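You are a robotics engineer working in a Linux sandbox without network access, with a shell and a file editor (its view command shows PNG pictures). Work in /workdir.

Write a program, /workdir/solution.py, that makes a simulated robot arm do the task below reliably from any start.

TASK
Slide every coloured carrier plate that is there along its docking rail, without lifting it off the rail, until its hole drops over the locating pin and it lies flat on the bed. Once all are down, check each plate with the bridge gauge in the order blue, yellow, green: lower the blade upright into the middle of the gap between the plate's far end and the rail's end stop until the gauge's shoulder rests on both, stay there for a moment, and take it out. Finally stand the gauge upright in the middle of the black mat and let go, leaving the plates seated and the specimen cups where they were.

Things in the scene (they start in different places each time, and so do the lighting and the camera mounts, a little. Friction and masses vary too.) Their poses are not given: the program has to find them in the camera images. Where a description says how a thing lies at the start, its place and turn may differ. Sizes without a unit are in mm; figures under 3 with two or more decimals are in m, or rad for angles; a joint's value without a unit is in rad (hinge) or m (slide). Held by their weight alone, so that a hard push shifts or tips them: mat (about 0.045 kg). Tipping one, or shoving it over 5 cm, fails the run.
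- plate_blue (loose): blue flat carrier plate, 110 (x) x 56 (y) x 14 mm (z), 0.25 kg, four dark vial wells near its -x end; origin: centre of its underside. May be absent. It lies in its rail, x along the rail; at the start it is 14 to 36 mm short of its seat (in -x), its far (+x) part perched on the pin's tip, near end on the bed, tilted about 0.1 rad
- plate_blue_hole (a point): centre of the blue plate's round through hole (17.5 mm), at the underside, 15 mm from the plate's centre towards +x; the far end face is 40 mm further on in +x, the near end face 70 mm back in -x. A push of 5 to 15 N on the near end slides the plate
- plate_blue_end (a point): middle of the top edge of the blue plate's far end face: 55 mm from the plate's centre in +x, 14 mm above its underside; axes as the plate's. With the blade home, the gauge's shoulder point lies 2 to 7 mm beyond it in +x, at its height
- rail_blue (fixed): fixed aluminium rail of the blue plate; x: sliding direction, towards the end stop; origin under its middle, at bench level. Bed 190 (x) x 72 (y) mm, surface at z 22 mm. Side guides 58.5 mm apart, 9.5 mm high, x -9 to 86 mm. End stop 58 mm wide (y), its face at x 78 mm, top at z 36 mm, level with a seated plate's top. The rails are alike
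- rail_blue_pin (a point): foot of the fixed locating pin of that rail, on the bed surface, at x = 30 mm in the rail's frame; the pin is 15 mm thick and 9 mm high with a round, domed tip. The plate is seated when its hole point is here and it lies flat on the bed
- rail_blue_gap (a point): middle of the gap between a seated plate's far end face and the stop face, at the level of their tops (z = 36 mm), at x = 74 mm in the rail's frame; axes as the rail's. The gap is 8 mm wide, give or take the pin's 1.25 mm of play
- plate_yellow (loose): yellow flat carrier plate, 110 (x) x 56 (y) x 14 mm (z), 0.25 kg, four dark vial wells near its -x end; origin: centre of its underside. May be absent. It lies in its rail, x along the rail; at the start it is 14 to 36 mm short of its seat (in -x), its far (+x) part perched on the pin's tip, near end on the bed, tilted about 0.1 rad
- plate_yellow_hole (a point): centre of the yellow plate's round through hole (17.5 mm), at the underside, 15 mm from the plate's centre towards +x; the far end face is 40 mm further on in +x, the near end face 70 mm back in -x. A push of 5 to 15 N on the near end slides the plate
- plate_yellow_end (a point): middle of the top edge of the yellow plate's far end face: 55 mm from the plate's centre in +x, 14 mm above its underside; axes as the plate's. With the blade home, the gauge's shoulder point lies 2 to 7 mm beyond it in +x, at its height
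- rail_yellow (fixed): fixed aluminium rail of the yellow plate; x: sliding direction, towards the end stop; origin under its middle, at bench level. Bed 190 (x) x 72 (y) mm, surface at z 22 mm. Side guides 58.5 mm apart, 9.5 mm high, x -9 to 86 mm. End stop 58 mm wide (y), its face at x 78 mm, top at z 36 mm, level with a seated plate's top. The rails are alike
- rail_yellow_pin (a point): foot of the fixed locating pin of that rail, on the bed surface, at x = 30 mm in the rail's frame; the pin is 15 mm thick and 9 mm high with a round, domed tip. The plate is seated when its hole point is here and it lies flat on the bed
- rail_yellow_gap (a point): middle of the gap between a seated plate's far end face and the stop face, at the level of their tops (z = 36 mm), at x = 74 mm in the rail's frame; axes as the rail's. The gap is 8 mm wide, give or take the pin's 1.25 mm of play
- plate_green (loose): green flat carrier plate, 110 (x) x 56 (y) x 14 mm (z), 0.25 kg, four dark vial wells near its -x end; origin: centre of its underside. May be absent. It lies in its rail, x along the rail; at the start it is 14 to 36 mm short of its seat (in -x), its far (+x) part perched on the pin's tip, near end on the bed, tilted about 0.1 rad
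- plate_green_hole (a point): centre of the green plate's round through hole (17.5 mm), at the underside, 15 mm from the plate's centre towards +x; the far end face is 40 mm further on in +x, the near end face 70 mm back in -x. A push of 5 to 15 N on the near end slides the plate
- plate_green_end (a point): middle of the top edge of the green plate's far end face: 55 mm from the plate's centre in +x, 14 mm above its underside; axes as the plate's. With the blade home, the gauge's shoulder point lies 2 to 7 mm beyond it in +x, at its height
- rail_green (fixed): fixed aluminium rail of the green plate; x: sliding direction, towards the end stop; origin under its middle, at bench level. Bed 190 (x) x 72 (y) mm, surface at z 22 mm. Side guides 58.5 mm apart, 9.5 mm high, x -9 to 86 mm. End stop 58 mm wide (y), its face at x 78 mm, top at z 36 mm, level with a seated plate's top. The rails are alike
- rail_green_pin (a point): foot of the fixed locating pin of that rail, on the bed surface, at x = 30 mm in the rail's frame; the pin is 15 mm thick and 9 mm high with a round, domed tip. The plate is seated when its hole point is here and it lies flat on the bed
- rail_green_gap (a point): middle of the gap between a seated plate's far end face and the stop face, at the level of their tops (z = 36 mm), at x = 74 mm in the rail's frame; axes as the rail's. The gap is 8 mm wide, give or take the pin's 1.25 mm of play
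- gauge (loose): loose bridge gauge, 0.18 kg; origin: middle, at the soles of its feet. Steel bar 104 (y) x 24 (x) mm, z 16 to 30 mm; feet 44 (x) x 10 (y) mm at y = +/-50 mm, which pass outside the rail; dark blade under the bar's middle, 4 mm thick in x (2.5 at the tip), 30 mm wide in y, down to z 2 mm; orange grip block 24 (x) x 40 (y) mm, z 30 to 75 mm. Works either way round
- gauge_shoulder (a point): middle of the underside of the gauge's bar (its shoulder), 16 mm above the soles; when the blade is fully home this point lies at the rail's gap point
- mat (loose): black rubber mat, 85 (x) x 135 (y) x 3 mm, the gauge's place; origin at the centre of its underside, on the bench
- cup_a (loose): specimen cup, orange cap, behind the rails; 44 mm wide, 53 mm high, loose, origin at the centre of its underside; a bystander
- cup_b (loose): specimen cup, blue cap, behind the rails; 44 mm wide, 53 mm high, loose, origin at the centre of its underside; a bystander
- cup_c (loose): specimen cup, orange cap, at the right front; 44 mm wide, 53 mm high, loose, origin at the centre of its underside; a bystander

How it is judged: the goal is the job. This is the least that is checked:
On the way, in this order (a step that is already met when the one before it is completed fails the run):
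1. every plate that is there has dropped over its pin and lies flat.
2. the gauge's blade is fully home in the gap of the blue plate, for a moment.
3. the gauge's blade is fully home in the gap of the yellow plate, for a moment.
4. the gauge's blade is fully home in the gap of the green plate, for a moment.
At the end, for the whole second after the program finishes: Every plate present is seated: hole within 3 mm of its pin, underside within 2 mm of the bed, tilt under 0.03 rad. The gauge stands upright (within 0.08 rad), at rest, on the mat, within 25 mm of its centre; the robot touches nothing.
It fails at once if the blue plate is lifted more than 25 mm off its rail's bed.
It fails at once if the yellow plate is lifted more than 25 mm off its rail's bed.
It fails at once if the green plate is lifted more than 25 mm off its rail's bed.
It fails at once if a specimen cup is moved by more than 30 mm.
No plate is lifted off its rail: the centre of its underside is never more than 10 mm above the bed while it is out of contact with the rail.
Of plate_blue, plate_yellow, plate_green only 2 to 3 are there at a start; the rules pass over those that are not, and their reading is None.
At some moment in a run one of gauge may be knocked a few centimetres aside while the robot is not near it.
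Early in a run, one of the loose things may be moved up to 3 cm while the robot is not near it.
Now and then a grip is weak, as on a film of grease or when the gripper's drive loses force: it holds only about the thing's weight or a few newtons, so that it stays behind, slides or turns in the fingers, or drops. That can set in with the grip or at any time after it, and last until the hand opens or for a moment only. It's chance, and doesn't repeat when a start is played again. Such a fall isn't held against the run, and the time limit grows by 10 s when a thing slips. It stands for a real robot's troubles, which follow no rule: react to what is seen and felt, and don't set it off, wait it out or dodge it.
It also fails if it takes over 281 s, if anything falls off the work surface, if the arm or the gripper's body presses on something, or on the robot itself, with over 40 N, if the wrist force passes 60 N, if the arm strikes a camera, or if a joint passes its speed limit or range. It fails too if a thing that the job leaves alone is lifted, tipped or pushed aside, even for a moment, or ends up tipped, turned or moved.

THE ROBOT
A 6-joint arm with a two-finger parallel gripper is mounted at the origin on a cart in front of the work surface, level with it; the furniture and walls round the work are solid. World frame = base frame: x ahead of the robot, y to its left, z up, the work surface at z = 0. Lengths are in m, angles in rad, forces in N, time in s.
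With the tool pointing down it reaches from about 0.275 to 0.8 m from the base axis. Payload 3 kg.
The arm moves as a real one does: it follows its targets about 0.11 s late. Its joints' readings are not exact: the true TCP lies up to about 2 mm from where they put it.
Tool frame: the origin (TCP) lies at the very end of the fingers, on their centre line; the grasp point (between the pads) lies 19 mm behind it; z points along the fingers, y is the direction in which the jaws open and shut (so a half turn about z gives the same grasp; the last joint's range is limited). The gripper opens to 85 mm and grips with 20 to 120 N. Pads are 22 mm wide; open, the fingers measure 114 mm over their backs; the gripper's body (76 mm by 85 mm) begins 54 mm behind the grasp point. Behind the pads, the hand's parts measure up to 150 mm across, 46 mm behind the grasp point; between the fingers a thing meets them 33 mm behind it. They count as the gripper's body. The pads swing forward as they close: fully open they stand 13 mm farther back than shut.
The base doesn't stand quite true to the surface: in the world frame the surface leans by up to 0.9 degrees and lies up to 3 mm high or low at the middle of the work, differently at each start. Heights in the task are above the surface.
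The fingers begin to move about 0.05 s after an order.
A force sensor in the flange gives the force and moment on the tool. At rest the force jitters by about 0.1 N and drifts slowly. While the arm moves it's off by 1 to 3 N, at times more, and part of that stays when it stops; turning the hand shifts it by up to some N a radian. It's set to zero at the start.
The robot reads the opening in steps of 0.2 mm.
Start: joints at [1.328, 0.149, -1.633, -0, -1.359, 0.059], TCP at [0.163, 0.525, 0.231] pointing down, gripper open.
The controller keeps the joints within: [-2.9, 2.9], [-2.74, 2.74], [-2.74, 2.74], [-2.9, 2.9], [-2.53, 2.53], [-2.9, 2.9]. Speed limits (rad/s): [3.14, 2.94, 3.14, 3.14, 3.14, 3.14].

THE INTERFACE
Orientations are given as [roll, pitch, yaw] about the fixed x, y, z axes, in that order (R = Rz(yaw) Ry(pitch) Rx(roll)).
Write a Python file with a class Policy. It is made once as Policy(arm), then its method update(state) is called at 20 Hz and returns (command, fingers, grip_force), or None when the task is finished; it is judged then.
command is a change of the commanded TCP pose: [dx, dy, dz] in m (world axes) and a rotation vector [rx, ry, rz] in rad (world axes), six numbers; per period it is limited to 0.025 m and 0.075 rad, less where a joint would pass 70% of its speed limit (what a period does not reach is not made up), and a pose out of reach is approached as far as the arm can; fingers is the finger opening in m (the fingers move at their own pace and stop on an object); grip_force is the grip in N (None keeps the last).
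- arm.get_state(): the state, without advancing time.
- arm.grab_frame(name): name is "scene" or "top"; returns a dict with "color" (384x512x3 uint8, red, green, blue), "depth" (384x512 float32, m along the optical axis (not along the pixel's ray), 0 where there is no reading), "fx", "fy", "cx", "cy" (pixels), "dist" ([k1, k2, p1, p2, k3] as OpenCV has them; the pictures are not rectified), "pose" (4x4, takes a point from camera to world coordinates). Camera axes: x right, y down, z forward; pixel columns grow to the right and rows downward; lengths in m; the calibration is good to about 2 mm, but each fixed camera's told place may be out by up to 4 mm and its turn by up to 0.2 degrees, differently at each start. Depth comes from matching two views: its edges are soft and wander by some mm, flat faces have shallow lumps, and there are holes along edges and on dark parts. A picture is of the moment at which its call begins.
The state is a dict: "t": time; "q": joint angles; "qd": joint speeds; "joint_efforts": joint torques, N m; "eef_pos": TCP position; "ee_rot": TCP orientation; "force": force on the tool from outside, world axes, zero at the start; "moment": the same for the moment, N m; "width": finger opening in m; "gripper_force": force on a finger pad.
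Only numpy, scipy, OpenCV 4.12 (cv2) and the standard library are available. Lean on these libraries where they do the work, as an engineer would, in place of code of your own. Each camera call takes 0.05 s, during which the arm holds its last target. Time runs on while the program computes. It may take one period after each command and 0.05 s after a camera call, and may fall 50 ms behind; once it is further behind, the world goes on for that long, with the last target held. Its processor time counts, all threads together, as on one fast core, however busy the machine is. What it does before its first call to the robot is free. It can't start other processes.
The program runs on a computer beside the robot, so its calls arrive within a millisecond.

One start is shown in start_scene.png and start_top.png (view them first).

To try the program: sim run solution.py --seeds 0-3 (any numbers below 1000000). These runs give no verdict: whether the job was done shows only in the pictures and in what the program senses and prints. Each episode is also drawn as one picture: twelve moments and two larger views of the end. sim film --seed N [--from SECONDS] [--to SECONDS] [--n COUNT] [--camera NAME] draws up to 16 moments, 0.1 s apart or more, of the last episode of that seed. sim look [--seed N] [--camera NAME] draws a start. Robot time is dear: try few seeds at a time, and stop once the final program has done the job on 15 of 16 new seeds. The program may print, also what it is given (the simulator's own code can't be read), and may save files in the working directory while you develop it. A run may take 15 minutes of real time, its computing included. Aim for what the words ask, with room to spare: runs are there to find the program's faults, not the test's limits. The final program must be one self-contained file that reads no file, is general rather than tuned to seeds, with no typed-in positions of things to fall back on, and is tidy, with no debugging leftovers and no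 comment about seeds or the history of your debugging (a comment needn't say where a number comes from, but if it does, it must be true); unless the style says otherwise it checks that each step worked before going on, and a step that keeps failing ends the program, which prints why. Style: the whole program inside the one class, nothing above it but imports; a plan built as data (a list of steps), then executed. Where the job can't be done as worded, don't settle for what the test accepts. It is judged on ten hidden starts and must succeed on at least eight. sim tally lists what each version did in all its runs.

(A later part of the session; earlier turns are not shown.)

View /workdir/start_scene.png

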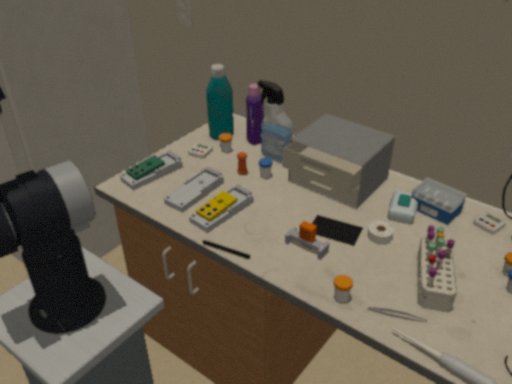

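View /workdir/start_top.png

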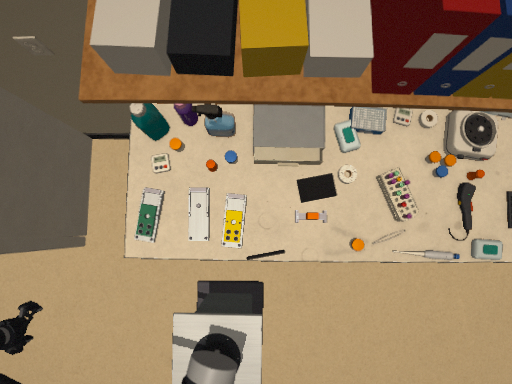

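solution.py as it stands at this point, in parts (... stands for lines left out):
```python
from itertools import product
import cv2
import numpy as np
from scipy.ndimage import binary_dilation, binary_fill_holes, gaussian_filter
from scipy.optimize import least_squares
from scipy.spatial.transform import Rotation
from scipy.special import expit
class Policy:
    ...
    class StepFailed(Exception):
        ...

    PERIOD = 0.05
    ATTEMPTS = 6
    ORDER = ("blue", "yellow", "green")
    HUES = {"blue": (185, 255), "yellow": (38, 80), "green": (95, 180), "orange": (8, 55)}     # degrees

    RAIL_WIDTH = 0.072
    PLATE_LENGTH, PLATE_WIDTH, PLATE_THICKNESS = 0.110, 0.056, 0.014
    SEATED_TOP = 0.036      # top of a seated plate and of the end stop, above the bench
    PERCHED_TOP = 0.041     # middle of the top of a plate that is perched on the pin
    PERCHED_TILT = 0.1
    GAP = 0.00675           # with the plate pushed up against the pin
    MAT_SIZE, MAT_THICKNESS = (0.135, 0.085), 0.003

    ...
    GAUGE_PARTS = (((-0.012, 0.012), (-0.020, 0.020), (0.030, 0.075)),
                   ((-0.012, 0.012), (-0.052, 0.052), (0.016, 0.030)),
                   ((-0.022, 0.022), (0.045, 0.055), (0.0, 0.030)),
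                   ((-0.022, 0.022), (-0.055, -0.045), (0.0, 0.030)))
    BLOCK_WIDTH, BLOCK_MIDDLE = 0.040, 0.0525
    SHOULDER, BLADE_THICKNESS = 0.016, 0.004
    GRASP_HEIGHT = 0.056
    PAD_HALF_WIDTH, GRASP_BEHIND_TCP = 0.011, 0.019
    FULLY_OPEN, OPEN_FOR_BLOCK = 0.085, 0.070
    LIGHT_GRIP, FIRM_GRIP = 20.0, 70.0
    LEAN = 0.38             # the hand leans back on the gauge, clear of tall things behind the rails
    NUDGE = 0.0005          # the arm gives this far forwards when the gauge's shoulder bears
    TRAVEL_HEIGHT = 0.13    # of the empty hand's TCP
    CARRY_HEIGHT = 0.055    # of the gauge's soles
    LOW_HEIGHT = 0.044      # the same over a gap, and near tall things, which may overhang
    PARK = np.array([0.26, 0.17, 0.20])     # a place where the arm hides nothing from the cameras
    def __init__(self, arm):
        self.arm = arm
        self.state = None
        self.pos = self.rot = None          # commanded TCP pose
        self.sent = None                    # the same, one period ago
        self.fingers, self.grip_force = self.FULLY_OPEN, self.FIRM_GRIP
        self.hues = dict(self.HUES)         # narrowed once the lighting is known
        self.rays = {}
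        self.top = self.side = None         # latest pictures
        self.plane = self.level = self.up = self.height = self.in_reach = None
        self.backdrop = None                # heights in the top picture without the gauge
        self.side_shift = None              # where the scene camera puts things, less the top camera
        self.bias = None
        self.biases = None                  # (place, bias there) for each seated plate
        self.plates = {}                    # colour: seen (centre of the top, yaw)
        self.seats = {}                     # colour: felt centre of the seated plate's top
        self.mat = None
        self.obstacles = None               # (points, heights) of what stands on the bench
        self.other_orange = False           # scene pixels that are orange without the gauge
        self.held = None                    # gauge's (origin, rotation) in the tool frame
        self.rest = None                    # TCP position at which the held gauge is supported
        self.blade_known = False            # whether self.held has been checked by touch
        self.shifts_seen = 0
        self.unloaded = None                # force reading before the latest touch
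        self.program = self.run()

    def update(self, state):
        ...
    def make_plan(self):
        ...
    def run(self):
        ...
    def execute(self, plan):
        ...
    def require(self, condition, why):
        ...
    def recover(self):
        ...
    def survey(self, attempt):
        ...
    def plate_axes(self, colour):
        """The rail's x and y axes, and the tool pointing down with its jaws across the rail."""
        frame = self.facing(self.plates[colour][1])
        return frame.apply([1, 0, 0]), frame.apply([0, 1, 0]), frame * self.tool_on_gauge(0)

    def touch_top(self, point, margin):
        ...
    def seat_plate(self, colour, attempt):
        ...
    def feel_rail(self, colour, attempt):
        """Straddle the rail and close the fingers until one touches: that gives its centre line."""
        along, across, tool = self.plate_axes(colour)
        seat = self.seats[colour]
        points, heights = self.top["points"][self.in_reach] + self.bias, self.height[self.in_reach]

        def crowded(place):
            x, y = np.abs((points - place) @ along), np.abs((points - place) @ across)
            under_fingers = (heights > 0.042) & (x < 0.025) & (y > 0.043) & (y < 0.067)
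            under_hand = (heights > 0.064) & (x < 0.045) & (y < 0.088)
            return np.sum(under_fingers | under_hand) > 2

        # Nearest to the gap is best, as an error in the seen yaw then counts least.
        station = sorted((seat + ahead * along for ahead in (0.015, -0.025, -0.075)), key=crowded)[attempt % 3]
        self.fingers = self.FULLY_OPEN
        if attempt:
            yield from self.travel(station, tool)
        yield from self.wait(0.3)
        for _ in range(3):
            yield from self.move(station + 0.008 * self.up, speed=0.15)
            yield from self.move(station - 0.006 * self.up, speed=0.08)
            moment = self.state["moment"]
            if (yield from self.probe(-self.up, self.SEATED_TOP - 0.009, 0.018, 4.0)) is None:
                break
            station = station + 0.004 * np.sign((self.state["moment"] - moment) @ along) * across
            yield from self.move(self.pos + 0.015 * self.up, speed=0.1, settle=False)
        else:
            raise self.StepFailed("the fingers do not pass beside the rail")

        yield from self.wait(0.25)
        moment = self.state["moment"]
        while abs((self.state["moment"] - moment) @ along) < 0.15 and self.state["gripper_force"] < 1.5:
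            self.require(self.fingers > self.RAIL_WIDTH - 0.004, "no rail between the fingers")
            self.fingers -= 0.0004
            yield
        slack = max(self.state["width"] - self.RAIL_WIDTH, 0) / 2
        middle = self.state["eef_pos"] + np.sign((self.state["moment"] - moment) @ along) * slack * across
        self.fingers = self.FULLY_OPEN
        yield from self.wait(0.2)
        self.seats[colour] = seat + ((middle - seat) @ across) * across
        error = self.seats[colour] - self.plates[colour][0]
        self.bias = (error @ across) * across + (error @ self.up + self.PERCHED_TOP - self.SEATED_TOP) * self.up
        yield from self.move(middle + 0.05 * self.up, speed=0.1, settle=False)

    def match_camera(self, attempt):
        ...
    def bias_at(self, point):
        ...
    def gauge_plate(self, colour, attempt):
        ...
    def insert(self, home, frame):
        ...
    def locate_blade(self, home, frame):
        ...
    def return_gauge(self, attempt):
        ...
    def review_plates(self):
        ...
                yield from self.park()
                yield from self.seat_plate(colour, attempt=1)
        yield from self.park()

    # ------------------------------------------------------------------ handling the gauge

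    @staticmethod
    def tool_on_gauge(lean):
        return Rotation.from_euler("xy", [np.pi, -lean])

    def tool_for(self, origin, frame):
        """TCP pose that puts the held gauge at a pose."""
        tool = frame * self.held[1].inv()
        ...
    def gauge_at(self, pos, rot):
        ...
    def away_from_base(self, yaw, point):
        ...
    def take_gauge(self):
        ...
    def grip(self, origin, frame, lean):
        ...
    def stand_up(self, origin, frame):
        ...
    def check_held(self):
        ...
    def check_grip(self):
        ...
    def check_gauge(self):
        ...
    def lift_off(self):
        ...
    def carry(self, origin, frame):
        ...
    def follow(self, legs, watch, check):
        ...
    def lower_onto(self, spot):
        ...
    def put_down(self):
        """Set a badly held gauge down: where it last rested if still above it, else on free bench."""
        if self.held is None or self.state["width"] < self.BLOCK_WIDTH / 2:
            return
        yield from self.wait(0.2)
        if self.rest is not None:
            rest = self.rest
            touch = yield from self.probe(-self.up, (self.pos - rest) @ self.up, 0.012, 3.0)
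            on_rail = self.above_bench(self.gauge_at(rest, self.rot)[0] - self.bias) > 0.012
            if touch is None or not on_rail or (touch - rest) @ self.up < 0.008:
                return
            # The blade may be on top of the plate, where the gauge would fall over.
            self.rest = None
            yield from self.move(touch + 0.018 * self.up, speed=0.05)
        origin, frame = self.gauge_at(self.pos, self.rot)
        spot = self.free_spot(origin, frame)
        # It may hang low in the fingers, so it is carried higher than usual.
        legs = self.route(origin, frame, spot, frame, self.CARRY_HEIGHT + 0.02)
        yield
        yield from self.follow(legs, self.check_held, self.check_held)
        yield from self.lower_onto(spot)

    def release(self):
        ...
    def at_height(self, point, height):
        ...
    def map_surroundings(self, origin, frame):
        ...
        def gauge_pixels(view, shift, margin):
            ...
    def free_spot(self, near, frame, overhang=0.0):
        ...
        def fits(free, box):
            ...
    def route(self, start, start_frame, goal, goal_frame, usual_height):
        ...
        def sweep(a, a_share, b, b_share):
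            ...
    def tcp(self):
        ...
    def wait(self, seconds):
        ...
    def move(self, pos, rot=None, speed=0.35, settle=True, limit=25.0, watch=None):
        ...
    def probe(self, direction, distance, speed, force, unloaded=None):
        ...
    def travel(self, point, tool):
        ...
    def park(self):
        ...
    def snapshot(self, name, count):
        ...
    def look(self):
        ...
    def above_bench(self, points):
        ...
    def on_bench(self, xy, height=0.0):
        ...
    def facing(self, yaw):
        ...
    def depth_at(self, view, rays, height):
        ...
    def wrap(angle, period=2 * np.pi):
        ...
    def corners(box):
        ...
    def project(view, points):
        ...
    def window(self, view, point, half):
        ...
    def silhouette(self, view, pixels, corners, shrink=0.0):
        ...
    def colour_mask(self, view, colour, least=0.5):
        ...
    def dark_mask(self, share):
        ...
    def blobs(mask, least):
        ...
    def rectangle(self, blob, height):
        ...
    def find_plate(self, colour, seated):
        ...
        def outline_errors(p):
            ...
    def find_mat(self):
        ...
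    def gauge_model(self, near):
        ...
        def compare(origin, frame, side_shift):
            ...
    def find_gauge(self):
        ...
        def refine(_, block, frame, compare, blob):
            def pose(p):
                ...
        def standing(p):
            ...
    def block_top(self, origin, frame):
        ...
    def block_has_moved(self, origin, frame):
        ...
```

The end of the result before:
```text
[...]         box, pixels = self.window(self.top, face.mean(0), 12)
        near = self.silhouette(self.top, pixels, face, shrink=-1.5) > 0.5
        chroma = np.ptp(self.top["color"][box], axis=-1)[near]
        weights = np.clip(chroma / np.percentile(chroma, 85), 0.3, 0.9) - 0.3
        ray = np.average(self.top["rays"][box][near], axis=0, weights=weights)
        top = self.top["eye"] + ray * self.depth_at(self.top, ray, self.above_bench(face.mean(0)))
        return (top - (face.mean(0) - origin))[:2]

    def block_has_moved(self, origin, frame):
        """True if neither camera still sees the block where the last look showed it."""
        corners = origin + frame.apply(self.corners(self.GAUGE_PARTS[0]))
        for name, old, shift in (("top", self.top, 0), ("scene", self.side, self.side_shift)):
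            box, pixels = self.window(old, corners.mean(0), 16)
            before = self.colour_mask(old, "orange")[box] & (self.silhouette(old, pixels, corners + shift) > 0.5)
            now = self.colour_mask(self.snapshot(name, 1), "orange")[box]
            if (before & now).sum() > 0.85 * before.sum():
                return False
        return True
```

```bash
cd /workdir; python3 - <<'E'
s=open('solution.py').read()
def rep(a,b):
    global s
    assert s.count(a)==1,(s.count(a),a)
    s=s.replace(a,b)
rep('PLATE_LENGTH, PLATE_WIDTH, PLATE_THICKNESS = 0.110, 0.056, 0.014','PLATE_LENGTH, PLATE_WIDTH = 0.110, 0.056')
s=s.replace('tool_on_gauge','tool_down')
rep('''    def tool_down(lean):
''','''    def tool_down(lean):
        """The tool pointing down with its jaws along y, the hand leaning back towards -x."""
''')
rep('''        self.bias = None
        self.biases''','''        self.bias = None                    # felt less seen position
        self.biases''')
rep('''        self.mat = None
''','''        self.mat = None                     # seen (centre, yaw)
''')
rep('''        if self.held is None or self.state["width"] < self.BLOCK_WIDTH / 2:
            return
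        yield from self.wait(0.2)
''','''        yield from self.wait(0.3)
        if self.held is None or self.state["width"] < self.BLOCK_WIDTH / 2:
            return
''')
rep('''        pass

    PERIOD''','''        """A step's own check has failed; the message says why."""

    PERIOD''')
open('solution.py','w').write(s)
E
sed -n 288,560p solution.py; sim run solution.py --seeds 100-103 | grep -v ": done"
```

```text
        drop = self.LOW_HEIGHT - (self.SEATED_TOP - self.SHOULDER)
        for shift in (0, -0.002, 0.002, -0.004, 0.004, -0.006, 0.006):
            if self.rest is not None:
                yield from self.lift_off()
            # Arriving backwards turns the elbow the way it will go on turning on the way down.
            # Otherwise it sticks at first, and the blade drifts forwards.
            above = target + (shift - self.NUDGE) * along + drop * self.up
            yield from self.move(above + 0.003 * along, speed=0.1, limit=12.0 if self.rest is None else 25.0)
            yield from self.move(above)
            self.check_gauge()
            self.rest = None
            touch = yield from self.probe(-self.up, drop + 0.006, 0.011, 2.8)
            self.require(touch is not None, "the gauge meets nothing at the gap")
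            short = (touch - target) @ self.up
            if short < 0.009:
                break
            self.require(short < 0.019, "the gauge touches down too early")
            yield from self.move(self.pos + 0.008 * self.up, speed=0.08)
        else:
            raise self.StepFailed("the blade does not find the gap")

        self.rest = touch
        self.check_grip()
        self.require(short < (0.003 if self.blade_known else 0.006), "the gauge stops short of home")
        yield from self.wait(0.15)
        bears = yield from self.probe(-self.up, 0.0025, 0.004, 7.0, self.unloaded)
        self.require(bears is not None and (touch - bears) @ self.up < 0.001, "the gauge gives way in the fingers")
        self.rest = bears
        return shift == 0

    def locate_blade(self, home, frame):
        """From home, feel for the end stop with the blade: that tells just how the gauge is held."""
        along, touch = frame.apply([1, 0, 0]), self.rest
        yield from self.move(touch + 0.005 * self.up + 0.001 * along, speed=0.03)
        for _ in range(20):
            if (self.state["eef_pos"] - touch) @ self.up < 0.003:
                yield
        wall = yield from self.probe(along, 0.007, 0.005, 4.0, self.unloaded)
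        self.require(wall is not None and (wall - touch) @ along < 0.0055, "the gauge turns in the fingers")
        target, tool = self.tool_for(home, frame)
        clearance = (self.GAP - self.BLADE_THICKNESS) / 2
        error = ((wall - target) @ along - clearance) * along + ((touch - target) @ self.up) * self.up
        self.held = (self.held[0] - tool.inv().apply(error), self.held[1])
        self.rest, self.blade_known = target + error, True

    def return_gauge(self, attempt):
        """Stand the gauge in the middle of the mat, withdraw and look at the result."""
        if self.held is None:
            yield from self.take_gauge()
        centre, yaw = self.mat
        yield from self.carry(centre + self.bias, self.facing(self.away_from_base(yaw, centre)))
        yield from self.lower_onto(centre + self.bias)
        yield from self.release()
        yield from self.park()
        yield from self.review_plates()
        self.look()
        origin, frame, upright = self.find_gauge()
        self.map_surroundings(origin, frame)
        yield
        self.require(upright and np.linalg.norm(origin - self.mat[0]) < 0.010,
                     "the gauge is not standing in the middle of the mat")

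    def review_plates(self):
        """See that the plates are still on their seats, and seat again any that is not."""
        self.look()
        seen = {colour: self.find_plate(colour, seated=True) for colour in self.seats}
        yield
        for colour, pose in seen.items():
            if not pose or np.linalg.norm(pose[0] + self.bias - self.seats[colour]) > 0.006:
                print(f"{self.state['t']:.1f} s: the {colour} plate has moved")
                yield from self.park()
                yield from self.seat_plate(colour, attempt=1)
        yield from self.park()

    # ------------------------------------------------------------------ handling the gauge

    @staticmethod
    def tool_down(lean):
        """The tool pointing down with its jaws along y, the hand leaning back towards -x."""
        return Rotation.from_euler("xy", [np.pi, -lean])

    def tool_for(self, origin, frame):
        """TCP pose that puts the held gauge at a pose."""
        tool = frame * self.held[1].inv()
        return origin - tool.apply(self.held[0]), tool

    def gauge_at(self, pos, rot):
        """Pose of the held gauge for a TCP pose."""
        return pos + rot.apply(self.held[0]), rot * self.held[1]

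    def away_from_base(self, yaw, point):
        """Of a yaw and its opposite, the one that points away from the robot at this place."""
        azimuth = np.arctan2(point[1], point[0])
        return azimuth + self.wrap(yaw - azimuth, np.pi)

    def take_gauge(self):
        """Find the gauge and grip it; one that leans or lies is first stood on a free spot."""
        for _ in range(4):
            yield from self.park()
            self.look()
            origin, frame, upright = self.find_gauge()
            self.map_surroundings(origin, frame)
            yield
            if upright:
                if (yield from self.grip(origin, frame, self.LEAN)):
                    return
            else:
                print(f"{self.state['t']:.1f} s: the gauge is not upright; standing it up")
                yield from self.stand_up(origin, frame)
        raise self.StepFailed("the gauge does not stay upright and in one place")

    def grip(self, origin, frame, lean):
        """Grip the block across its width. Returns False if the gauge has moved since the last look."""
        tool = frame * self.tool_down(lean)
        if tool.apply([0, 1, 0]) @ np.cross(origin, self.up) < 0:
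            tool = tool * Rotation.from_euler("z", np.pi)       # the same grasp, within the last joint's range
        pointing = tool.apply([0, 0, 1])
        actual = origin + self.bias_at(origin)
        grasp = actual + frame.apply([0, 0, self.GRASP_HEIGHT]) + self.GRASP_BEHIND_TCP * pointing
        # Keep the fingertips above the block's lowest corner, and so above what it rests on.
        lowest = ((actual + frame.apply(self.corners(self.GAUGE_PARTS[0]))) @ self.up).min()
        tips = grasp @ self.up - self.PAD_HALF_WIDTH * abs(tool.apply([1, 0, 0]) @ self.up)
        grasp = grasp + max(lowest + 0.004 - tips, 0) * self.up

        self.fingers = self.OPEN_FOR_BLOCK
        yield from self.travel(grasp - 0.08 * pointing, tool)
        if self.block_has_moved(origin, frame):
            print(f"{self.state['t']:.1f} s: the gauge has moved; looking again")
            return False
        yield from self.move(grasp - 0.040 * pointing, speed=0.15)
        blocked = yield from self.probe(pointing, 0.040, 0.022, 5.0)
        self.require(blocked is None, "the fingers came down on something")
        yield from self.wait(0.2)
        self.fingers, self.grip_force = 0.0, self.LIGHT_GRIP
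        yield from self.wait(0.6)
        pos, rot = self.tcp()
        offset = rot.inv().apply(actual - pos) * [1, 0, 1]      # the jaws centre it in y
        self.held, self.rest, self.blade_known = (offset, tool.inv() * frame), pos, False
        self.require(abs(self.state["width"] - self.BLOCK_WIDTH) < 0.006, "the block is not between the jaws")
        self.grip_force = self.FIRM_GRIP
        yield from self.wait(0.5)
        self.check_grip()
        return True

    def stand_up(self, origin, frame):
        """Grip a leaning or fallen gauge from as near above as will do, and set it on its feet."""
        # Take its x axis away from the side it has fallen to, or else away from the robot.
        heading = np.cross(frame.apply([0, 1, 0]), self.up)
        tipped = frame.apply([0, 0, 1]) @ heading
        if (tipped if abs(tipped) > 0.3 else -heading @ origin) > 0:
            frame, heading = frame * Rotation.from_euler("z", np.pi), -heading
        x_up, _, z_up = frame.inv().apply(self.up)
        fallen = np.arctan2(x_up, z_up)     # how far it has tipped towards its -x
        self.require(fallen < 2.0, "the gauge lies upside down")
        lean = self.LEAN - fallen
        if not (yield from self.grip(origin, frame, lean)):
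            return
        here = self.gauge_at(self.pos, self.rot)[0]
        yield from self.move(self.pos + self.rot.apply([0, 0, -0.08]), speed=0.1, watch=self.check_held)
        self.rest = None
        # With the gauge upright the hand may lean far over: across the arm it stays within reach.
        yaw = np.arctan2(heading[1], heading[0])
        if lean < -self.LEAN:
            azimuth = np.arctan2(origin[1], origin[0])
            yaw = azimuth + np.copysign(np.pi / 2, self.wrap(yaw - azimuth))
        frame = self.facing(yaw)
        spot = self.free_spot(here, frame, overhang=0.2 * np.sin(max(-lean, 0)))
        yield from self.move(*self.tool_for(spot + 0.11 * self.up, frame), speed=0.15, watch=self.check_held)
        yield from self.lower_onto(spot)
        yield from self.release()

    def check_held(self):
        self.require(abs(self.state["width"] - self.BLOCK_WIDTH) < 0.003, "the gauge has left the fingers")

    def check_grip(self):
        self.check_held()
        self.require(self.state["gripper_force"] > 0.8 * self.FIRM_GRIP, "the grip has lost force")

    def check_gauge(self):
        """Check the grip, and that the scene camera sees no orange below where the block should be."""
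        self.check_grip()
        if self.shifts_seen >= 2:
            return      # something orange behind the gauge may be to blame: leave it to touch
        origin, frame = self.gauge_at(*self.tcp())
        block = origin - self.bias + self.side_shift + frame.apply(self.corners(self.GAUGE_PARTS[0]))
        view = self.snapshot("scene", 1)
        box, pixels = self.window(view, block.mean(0), 26)
        near = self.silhouette(view, pixels, np.r_[block, block - 0.035 * self.up], shrink=-2.0) > 0.5
        inside = self.silhouette(view, pixels, block, shrink=-1.0) > 0.5
        astray = self.colour_mask(view, "orange")[box] & near & ~inside & ~self.other_orange[box]
        if astray.sum() >= 15:
            self.shifts_seen += 1
            raise self.StepFailed("the gauge has shifted in the fingers")

    def lift_off(self):
        """Raise the gauge slowly from where it rests; in a gap, tending away from the plate."""
        ahead = self.gauge_at(self.pos, self.rot)[1].apply([0.001, 0, 0])
        yield from self.move(self.rest + 0.016 * self.up + ahead, speed=0.03, settle=False, watch=self.check_grip)

    def carry(self, origin, frame):
        """Lift the gauge from where it rests and take it, low, to just above a pose."""
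        legs = self.route(*self.gauge_at(self.pos, self.rot), origin, frame, self.CARRY_HEIGHT)
        yield
        yield from self.lift_off()
        yield from self.follow(legs, self.check_grip, self.check_gauge)
        self.rest = None

    def follow(self, legs, watch, check):
        """Take the gauge along a route, calling watch all the time and check at the corners."""
        for goal, frame, height in legs:
            here, here_frame = self.gauge_at(self.pos, self.rot)
            if abs(self.at_height(here, height)[2] - here[2]) > 0.002:
                yield from self.move(*self.tool_for(self.at_height(here, height), here_frame), speed=0.1, watch=watch)
            check()
            if np.linalg.norm((goal - here)[:2]) > 0.008:
                self.rest = None
            yield from self.move(*self.tool_for(self.at_height(goal, height), frame), speed=0.14, limit=8.0,
                                 watch=watch)
        check()

    def lower_onto(self, spot):
        """Lower the held gauge until it stands at a spot, even if it hangs low in the fingers."""
        pos = self.tool_for(spot, self.gauge_at(self.pos, self.rot)[1])[0]
        yield from self.move(pos + 0.030 * self.up, speed=0.06)
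        self.rest = pos
        yield from self.probe(-self.up, 0.038, 0.015, 3.5)

    def put_down(self):
        """Set a badly held gauge down: where it last rested if still above it, else on free bench."""
        yield from self.wait(0.3)
        if self.held is None or self.state["width"] < self.BLOCK_WIDTH / 2:
            return
        if self.rest is not None:
            rest = self.rest
            touch = yield from self.probe(-self.up, (self.pos - rest) @ self.up, 0.012, 3.0)
            on_rail = self.above_bench(self.gauge_at(rest, self.rot)[0] - self.bias) > 0.012
            if touch is None or not on_rail or (touch - rest) @ self.up < 0.008:
                return
            # The blade may be on top of the plate, where the gauge would fall over.
            self.rest = None
            yield from self.move(touch + 0.018 * self.up, speed=0.05)
        origin, frame = self.gauge_at(self.pos, self.rot)
        spot = self.free_spot(origin, frame)
        # It may hang low in the fingers, so it is carried higher than usual.
        legs = self.route(origin, frame, spot, frame, self.CARRY_HEIGHT + 0.02)
        yield
        yield from self.follow(legs, self.check_held, self.check_held)
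        yield from self.lower_onto(spot)

    def release(self):
        """Open the hand, if it was gripping, and draw it back along the fingers."""
        if self.held is None:
            return
        self.held = self.rest = None
        self.fingers = self.OPEN_FOR_BLOCK
        yield from self.wait(0.7)
        yield from self.move(self.pos - self.rot.apply([0, 0, 0.06]), speed=0.12, settle=False)

    # ------------------------------------------------------------------ free space

    def at_height(self, point, height):
        """The point at a height above the bench, in the arm's coordinates."""
        return self.on_bench((point - self.bias)[:2], height) + self.bias

    def map_surroundings(self, origin, frame):
        """Note what the pictures show besides the gauge: heights, orange things and the mat."""
        def gauge_pixels(view, shift, margin):
            mask = np.zeros(view["depth"].shape, np.uint8)
            for part in self.GAUGE_PARTS:
                uv = self.project(view, origin + shift + frame.apply(self.corners(part)))
                cv2.fillConvexPoly(mask, cv2.convexHull(uv.round().astype(np.int32)), 1)
            return binary_dilation(mask, iterations=margin)

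seed 100: ran (128.22 s, 1.62 s of it while the program computed)
  peaks (forces smoothed over 0.04 s; joint_speed as a share of its limit): {'wrist_N': 21.94, 'joint_speed': 0.29}
  printed:
    126.9 s: job done
seed 101: ran (107.42 s, 1.57 s of it while the program computed)
  peaks (forces smoothed over 0.04 s; joint_speed as a share of its limit): {'wrist_N': 17.44, 'joint_speed': 0.4}
  printed:
    53.7 s: gauge the blue plate: the grip has lost force
    106.1 s: job done
seed 102: ran (112.19 s, 1.44 s of it while the program computed)
  peaks (forces smoothed over 0.04 s; joint_speed as a share of its limit): {'wrist_N': 26.45, 'joint_speed': 0.49}
  printed:
    50.9 s: gauge the blue plate: the grip has lost force
    110.9 s: job done
seed 103: ran (132.66 s, 1.56 s of it while the program computed)
  peaks (forces smoothed over 0.04 s; joint_speed as a share of its limit): {'wrist_N': 27.17, 'joint_speed': 0.32}
  printed:
    131.4 s: job done
seed 100 drawn, picture: /workdir/pics/film_57_100.png
seed 101 drawn, picture: /workdir/pics/film_57_101.png
seed 102 drawn, picture: /workdir/pics/film_57_102.png
seed 103 drawn, picture: /workdir/pics/film_57_103.png
4 run
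```

View /workdir/pics/film_57_103.png

```bash
cd /workdir; for r in 104-107 108-111; do sim run solution.py --seeds $r | grep -v ": done"; done
```

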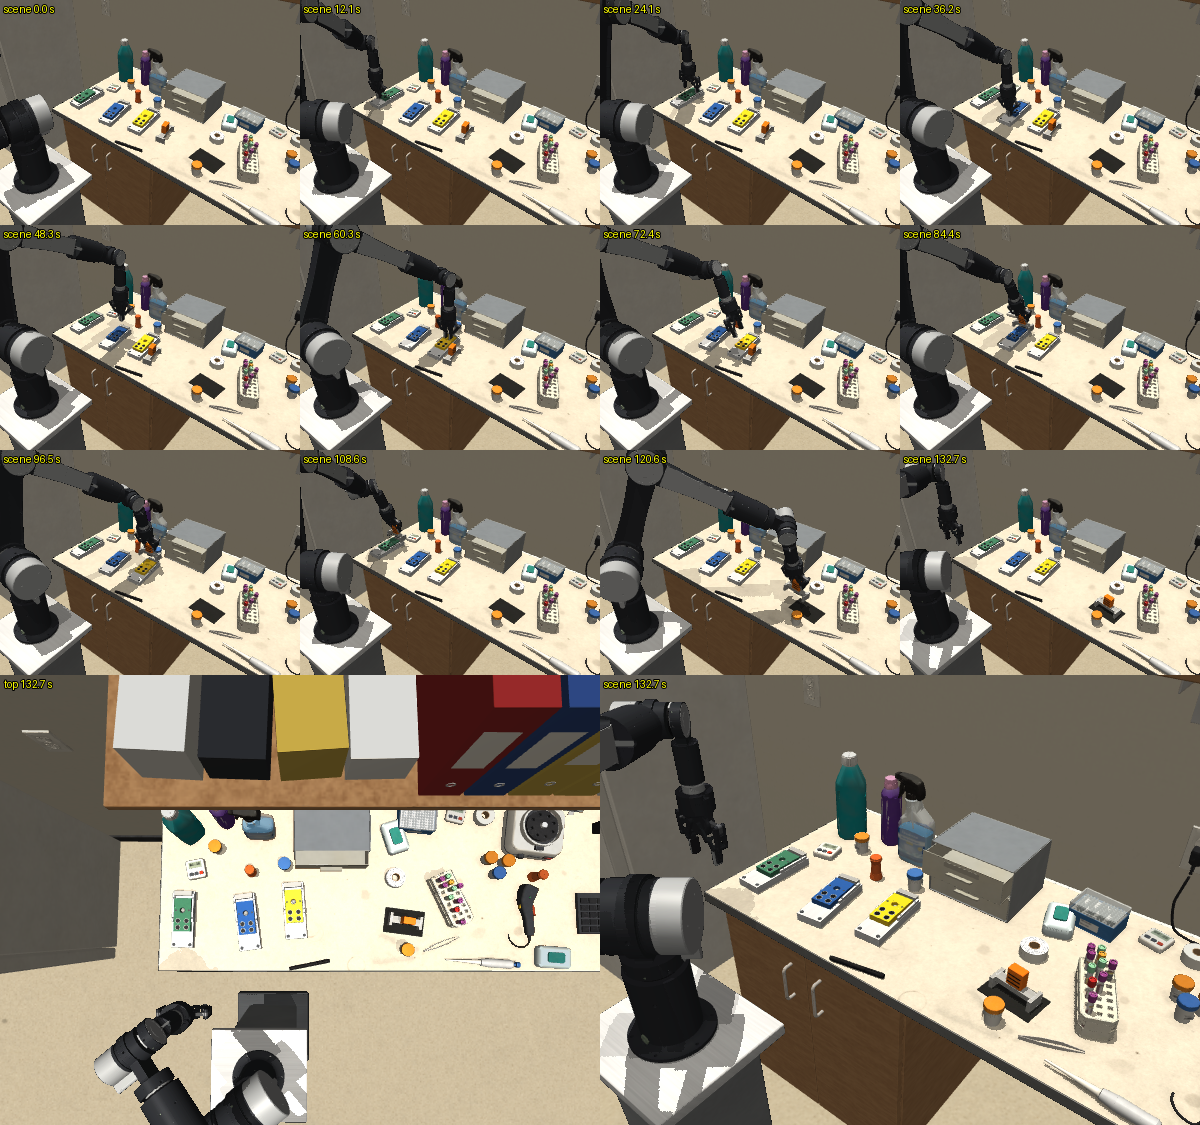

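```text
seed 104: ran (94.28 s, 1.38 s of it while the program computed)
  peaks (forces smoothed over 0.04 s; joint_speed as a share of its limit): {'wrist_N': 27.13, 'joint_speed': 0.57}
  printed:
    93.0 s: job done
seed 105: ran (110.55 s, 1.9 s of it while the program computed)
  peaks (forces smoothed over 0.04 s; joint_speed as a share of its limit): {'wrist_N': 24.01, 'joint_speed': 0.29}
  printed:
    89.9 s: stand the gauge on the mat: the gauge is not standing in the middle of the mat
    109.2 s: job done
seed 106: ran (125.72 s, 1.52 s of it while the program computed)
  peaks (forces smoothed over 0.04 s; joint_speed as a share of its limit): {'wrist_N': 24.09, 'joint_speed': 0.41}
  printed:
    124.4 s: job done
seed 107: ran (112.95 s, 1.65 s of it while the program computed)
  peaks (forces smoothed over 0.04 s; joint_speed as a share of its limit): {'wrist_N': 22.75, 'joint_speed': 0.53}
  printed:
    55.2 s: gauge the yellow plate: the grip has lost force
    111.7 s: job done
seed 104 drawn, picture: /workdir/pics/film_61_104.png
seed 105 drawn, picture: /workdir/pics/film_61_105.png
seed 106 drawn, picture: /workdir/pics/film_61_106.png
seed 107 drawn, picture: /workdir/pics/film_61_107.png
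4 run
seed 108: ran (122.52 s, 1.52 s of it while the program computed)
  peaks (forces smoothed over 0.04 s; joint_speed as a share of its limit): {'wrist_N': 26.36, 'joint_speed': 0.31}
  printed:
    121.2 s: job done
seed 109: ran (99.22 s, 1.62 s of it while the program computed)
  peaks (forces smoothed over 0.04 s; joint_speed as a share of its limit): {'wrist_N': 20.03, 'joint_speed': 0.51}
  printed:
    97.9 s: job done
seed 110: ran (132.25 s, 1.45 s of it while the program computed)
  peaks (forces smoothed over 0.04 s; joint_speed as a share of its limit): {'wrist_N': 22.54, 'joint_speed': 0.47}
  printed:
    130.9 s: job done
seed 111: ran (164.03 s, 1.98 s of it while the program computed)
  peaks (forces smoothed over 0.04 s; joint_speed as a share of its limit): {'wrist_N': 24.13, 'joint_speed': 0.33}
  printed:
    75.8 s: gauge the blue plate: the grip has lost force
    93.7 s: gauge the blue plate: the grip has lost force
    162.7 s: job done
seed 108 drawn, picture: /workdir/pics/film_65_108.png
seed 109 drawn, picture: /workdir/pics/film_65_109.png
seed 110 drawn, picture: /workdir/pics/film_65_110.png
seed 111 drawn, picture: /workdir/pics/film_65_111.png
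4 run
```

```bash
cd /workdir; sim film --seed 105 --from 83 --to 90 --n 8 --camera top | tee dev/o.txt; cp $(grep -o '/workdir/pics/[^ ]*' dev/o.txt) dev/s.png; sim run solution.py --seeds 112-115 | grep -v ": done"; sim tally | tail -4
python3 - <<'E'
import cv2,glob,numpy as np
ims=[]
for s in range(100,116):
    im=cv2.imread(sorted(glob.glob(f'pics/film_*_{s}.png'))[-1])[675:,:600][130:310,140:480]
    im=cv2.resize(im,None,fx=1.4,fy=1.4,interpolation=cv2.INTER_CUBIC);cv2.putText(im,str(s),(2,18),0,.7,(0,0,255),2);ims.append(im)
cv2.imwrite('dev/t.png',np.vstack([np.hstack(ims[i:i+4]) for i in range(0,16,4)]))
E
```

View /workdir/dev/s.png

View /workdir/dev/t.png

```text
picture: /workdir/pics/part_4_105.png
seed 112: ran (130.98 s, 1.48 s of it while the program computed)
  peaks (forces smoothed over 0.04 s; joint_speed as a share of its limit): {'wrist_N': 23.7, 'joint_speed': 0.38}
  printed:
    129.7 s: job done
seed 113: ran (96.05 s, 1.3 s of it while the program computed)
  peaks (forces smoothed over 0.04 s; joint_speed as a share of its limit): {'wrist_N': 23.06, 'joint_speed': 0.35}
  printed:
    94.8 s: job done
seed 114: ran (118.8 s, 2.05 s of it while the program computed)
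  peaks (forces smoothed over 0.04 s; joint_speed as a share of its limit): {'wrist_N': 21.47, 'joint_speed': 0.48}
  printed:
    97.0 s: stand the gauge on the mat: the gauge is not standing in the middle of the mat
    117.5 s: job done
seed 115: ran (101.27 s, 1.48 s of it while the program computed)
  peaks (forces smoothed over 0.04 s; joint_speed as a share of its limit): {'wrist_N': 25.87, 'joint_speed': 0.36}
  printed:
    100.0 s: job done
seed 112 drawn, picture: /workdir/pics/film_69_112.png
seed 113 drawn, picture: /workdir/pics/film_69_113.png
seed 114 drawn, picture: /workdir/pics/film_69_114.png
seed 115 drawn, picture: /workdir/pics/film_69_115.png
4 run
version 9, dev/cap2.py: 30 runs, on seeds 9-38; peak wrist force 0 N, highest fall 0 mm, largest shift of a thing to be left alone 0 mm
version 10, dev/run.py: 3 runs, on seeds 25,30,37; peak wrist force 25 N, highest fall 1 mm, largest shift of a thing to be left alone 0 mm
version 11, dev/drop_plate.py: 2 runs, on seeds 6,17; peak wrist force 24 N, highest fall 19 mm, largest shift of a thing to be left alone 6 mm
version 12, solution.py as it stands: 16 runs, on seeds 100-115; peak wrist force 27 N, highest fall 1 mm, largest shift of a thing to be left alone 0 mm
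```

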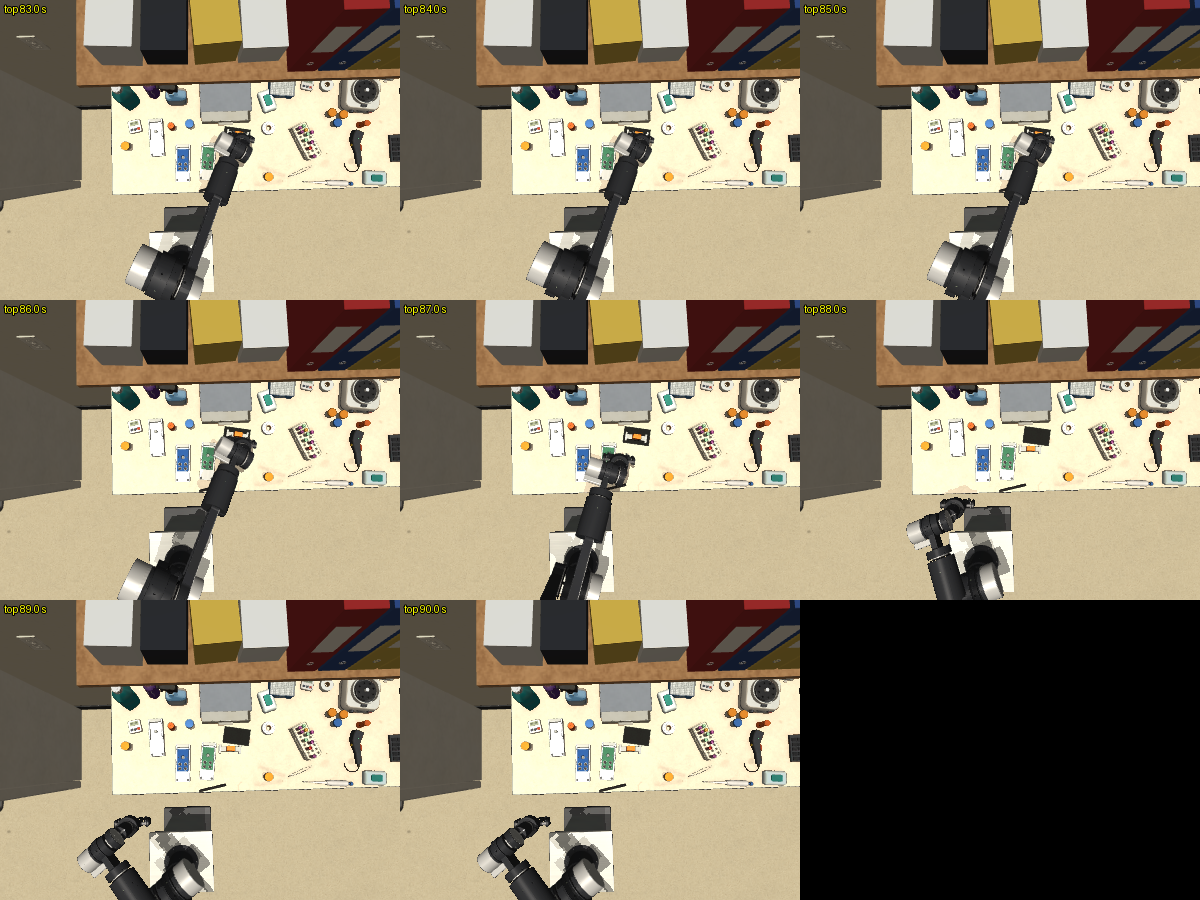

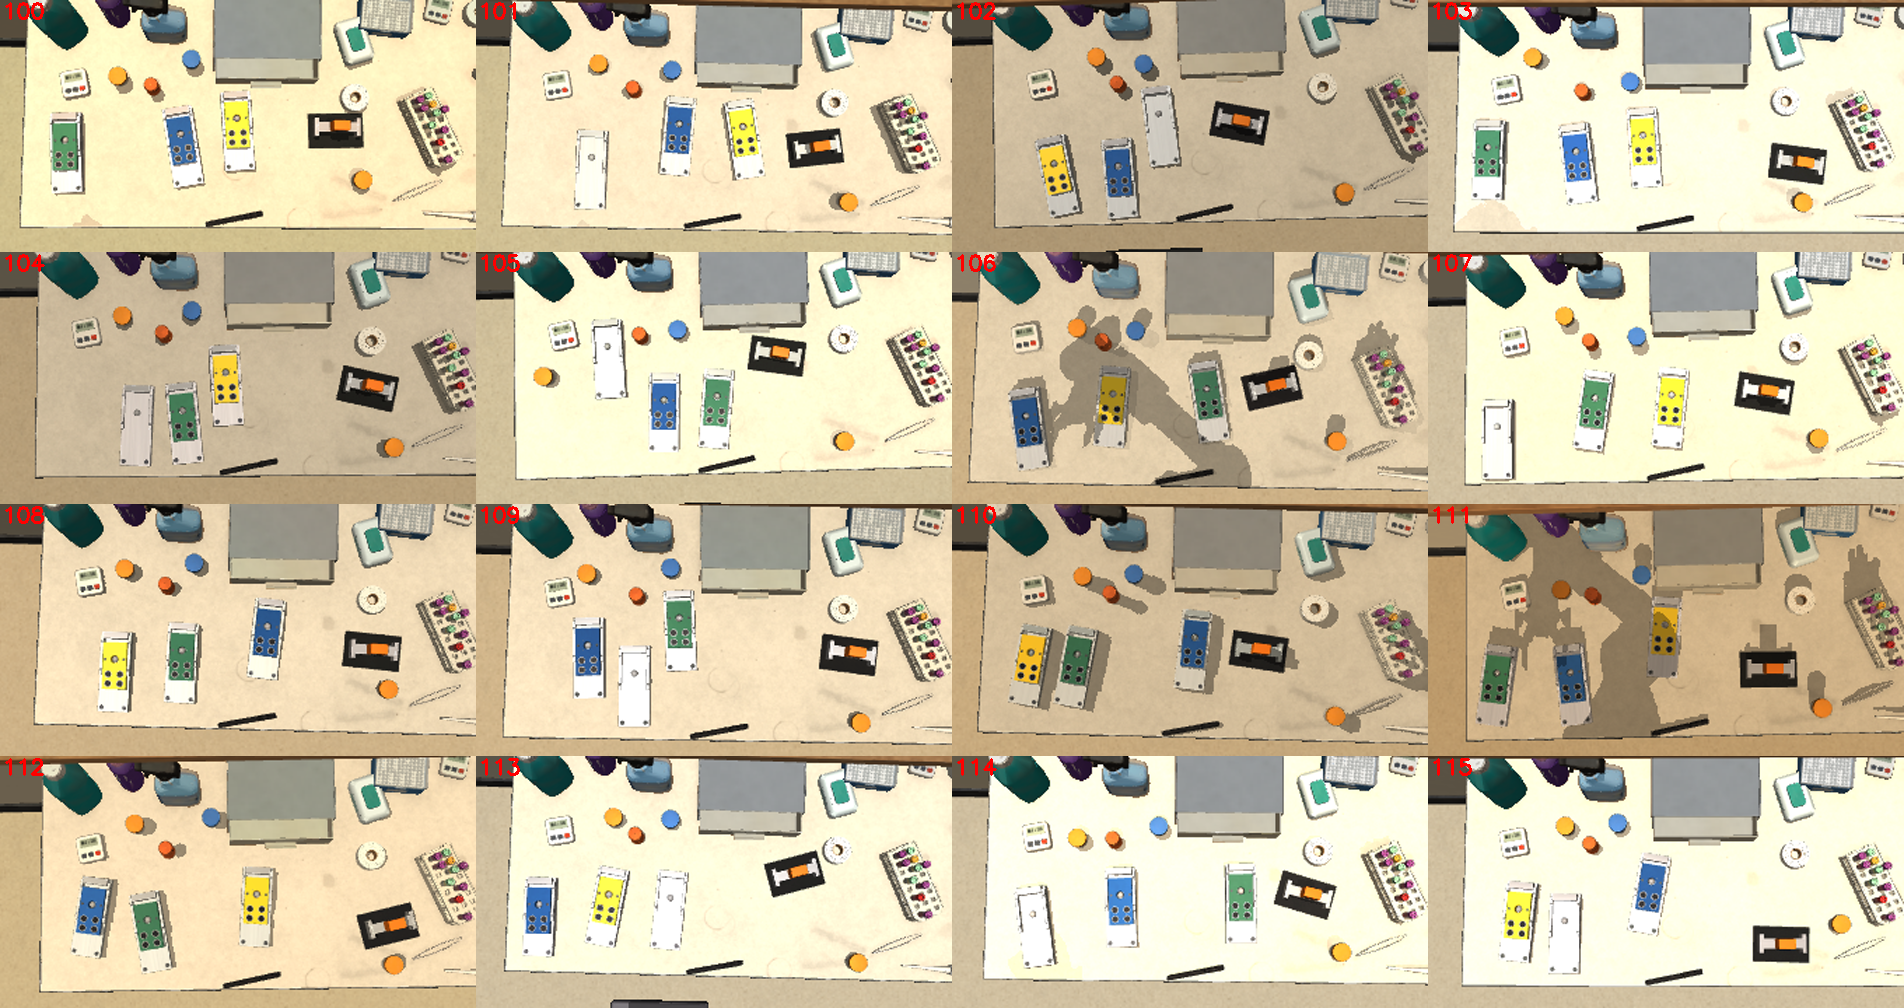

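```bash
cd /workdir; sim tally | cut -c1-170; python3 - <<'E'
import pickle,numpy as np,cv2
rows=[]
for k in('48626','47995'):
    L,V=pickle.load(open(f'data/run_{k}.pkl','rb'));print([round(v[0]) for v in V])
    I=[v[1]['top']['color'].astype(np.float32)[120:270,130:380,::-1] for v in V]
    r=[I[3],np.abs(I[3]-I[2])*3,np.abs(I[4]-I[3])*3,np.abs(I[-1]-I[4])*3]
    rows.append(np.hstack([cv2.resize(np.clip(x,0,255).astype(np.uint8),None,fx=1.9,fy=1.9) for x in r]))
cv2.imwrite('dev/t.png',np.vstack(rows))
E
sim film --seed 114 --from 92 --to 97 --n 4 --camera top | tee dev/o.txt; cp $(grep -o '/workdir/pics/[^ ]*' dev/o.txt) dev/s.png
```

View /workdir/dev/t.png

View /workdir/dev/s.png

```text
version 1, dev/cap.py: 6 runs, on seeds 0-5; peak wrist force 0 N, highest fall 0 mm, largest shift of a thing to be left alone 0 mm
version 2, dev/exp1.py: 1 runs, on seeds 2; peak wrist force 38 N, highest fall 1 mm, largest shift of a thing to be left alone 0 mm
version 3, dev/run.py: 2 runs, on seeds 2-3; peak wrist force 40 N, highest fall 2 mm, largest shift of a thing to be left alone 0 mm
version 4, dev/run.py: 3 runs, on seeds 2-4; peak wrist force 61 N, highest fall 38 mm, largest shift of a thing to be left alone 0 mm
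version 5, dev/run.py: 3 runs, on seeds 2-4; peak wrist force 25 N, highest fall 1 mm, largest shift of a thing to be left alone 0 mm
version 6, dev/drop_plate.py: 1 runs, on seeds 6; peak wrist force 24 N, highest fall 1 mm, largest shift of a thing to be left alone 0 mm
version 7, dev/drop_first.py: 1 runs, on seeds 7; peak wrist force 21 N, highest fall 33 mm, largest shift of a thing to be left alone 0 mm
version 8, dev/drop_between.py: 1 runs, on seeds 8; peak wrist force 39 N, highest fall 5 mm, largest shift of a thing to be left alone 0 mm
version 9, dev/cap2.py: 30 runs, on seeds 9-38; peak wrist force 0 N, highest fall 0 mm, largest shift of a thing to be left alone 0 mm
version 10, dev/run.py: 3 runs, on seeds 25,30,37; peak wrist force 25 N, highest fall 1 mm, largest shift of a thing to be left alone 0 mm
version 11, dev/drop_plate.py: 2 runs, on seeds 6,17; peak wrist force 24 N, highest fall 19 mm, largest shift of a thing to be left alone 6 mm
version 12, solution.py as it stands: 16 runs, on seeds 100-115; peak wrist force 27 N, highest fall 1 mm, largest shift of a thing to be left alone 0 mm
[0, 64, 64, 83, 104, 159, 160]
[0, 45, 45, 65, 87, 130, 131]
picture: /workdir/pics/part_5_114.png
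```

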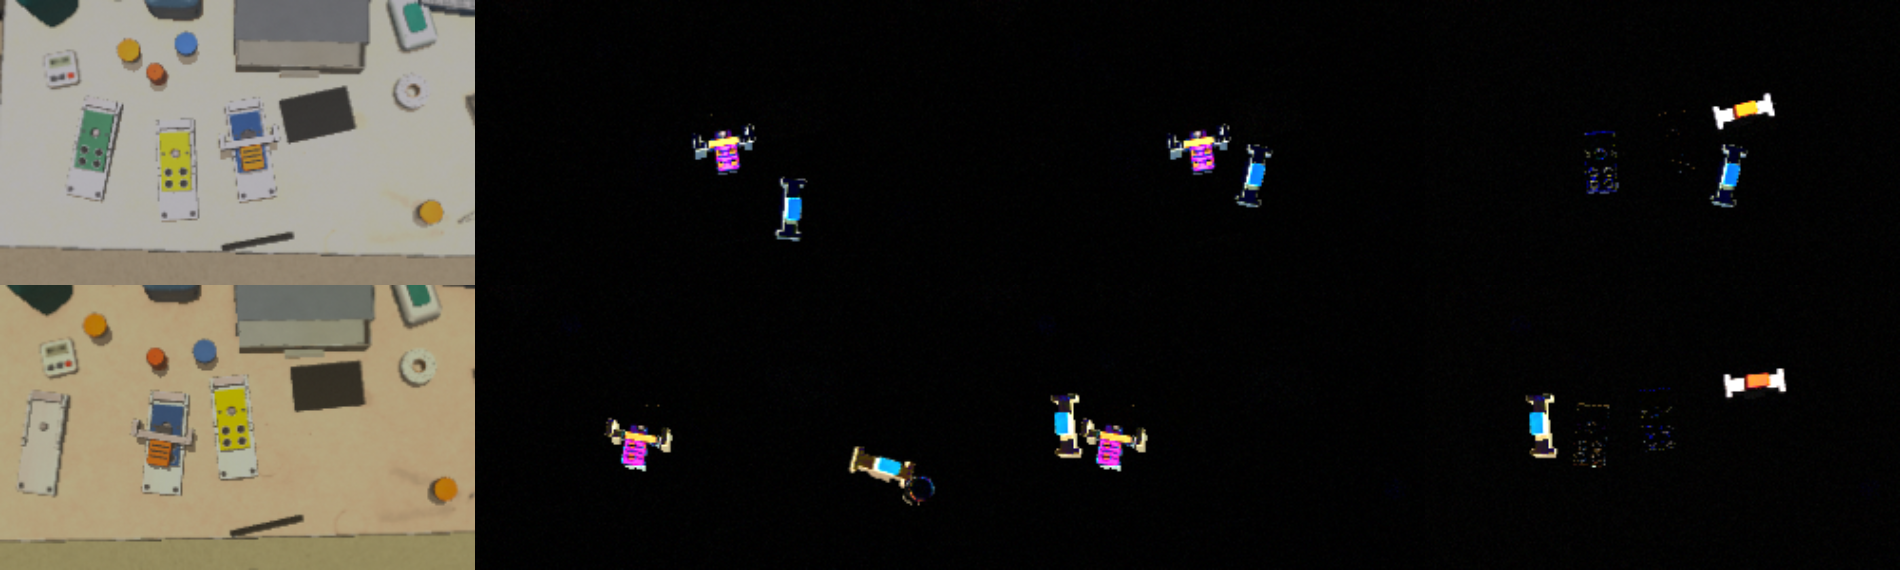

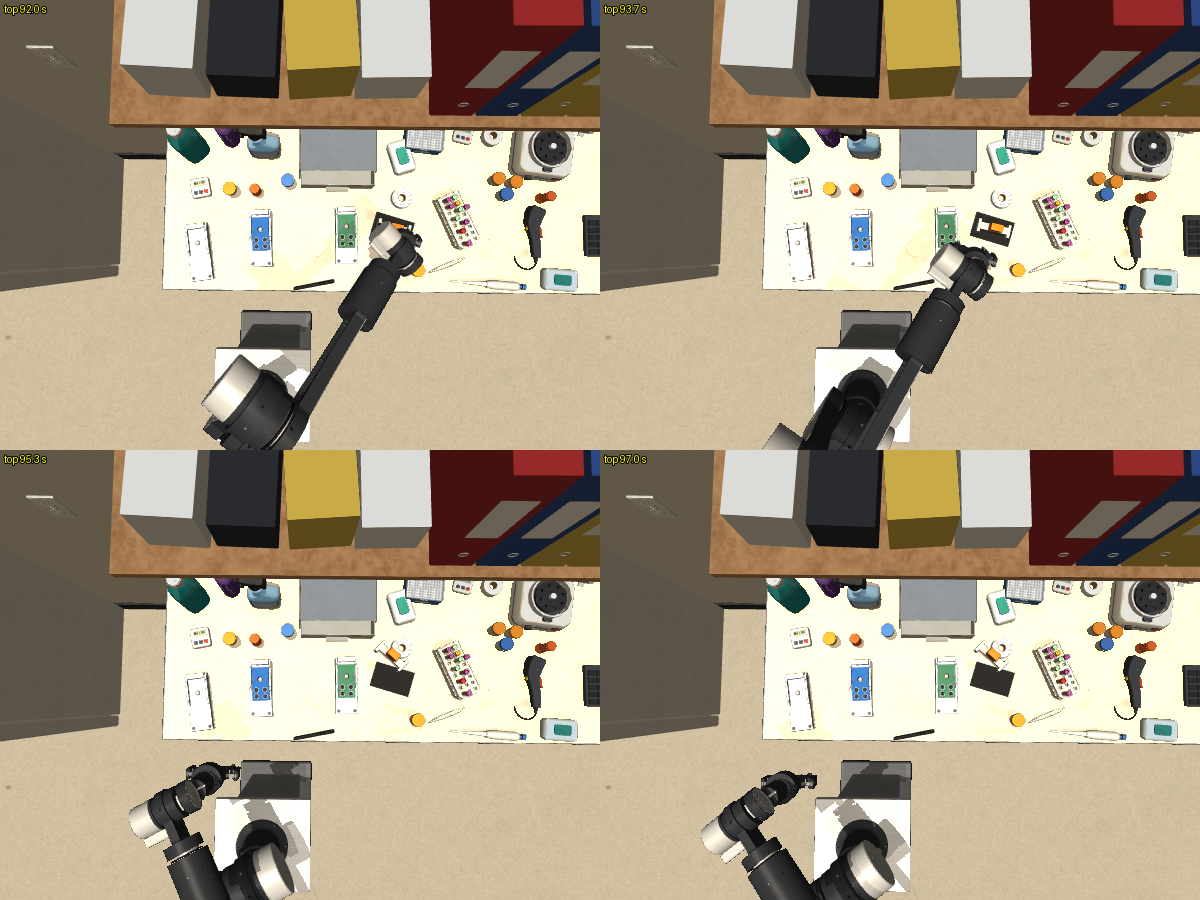

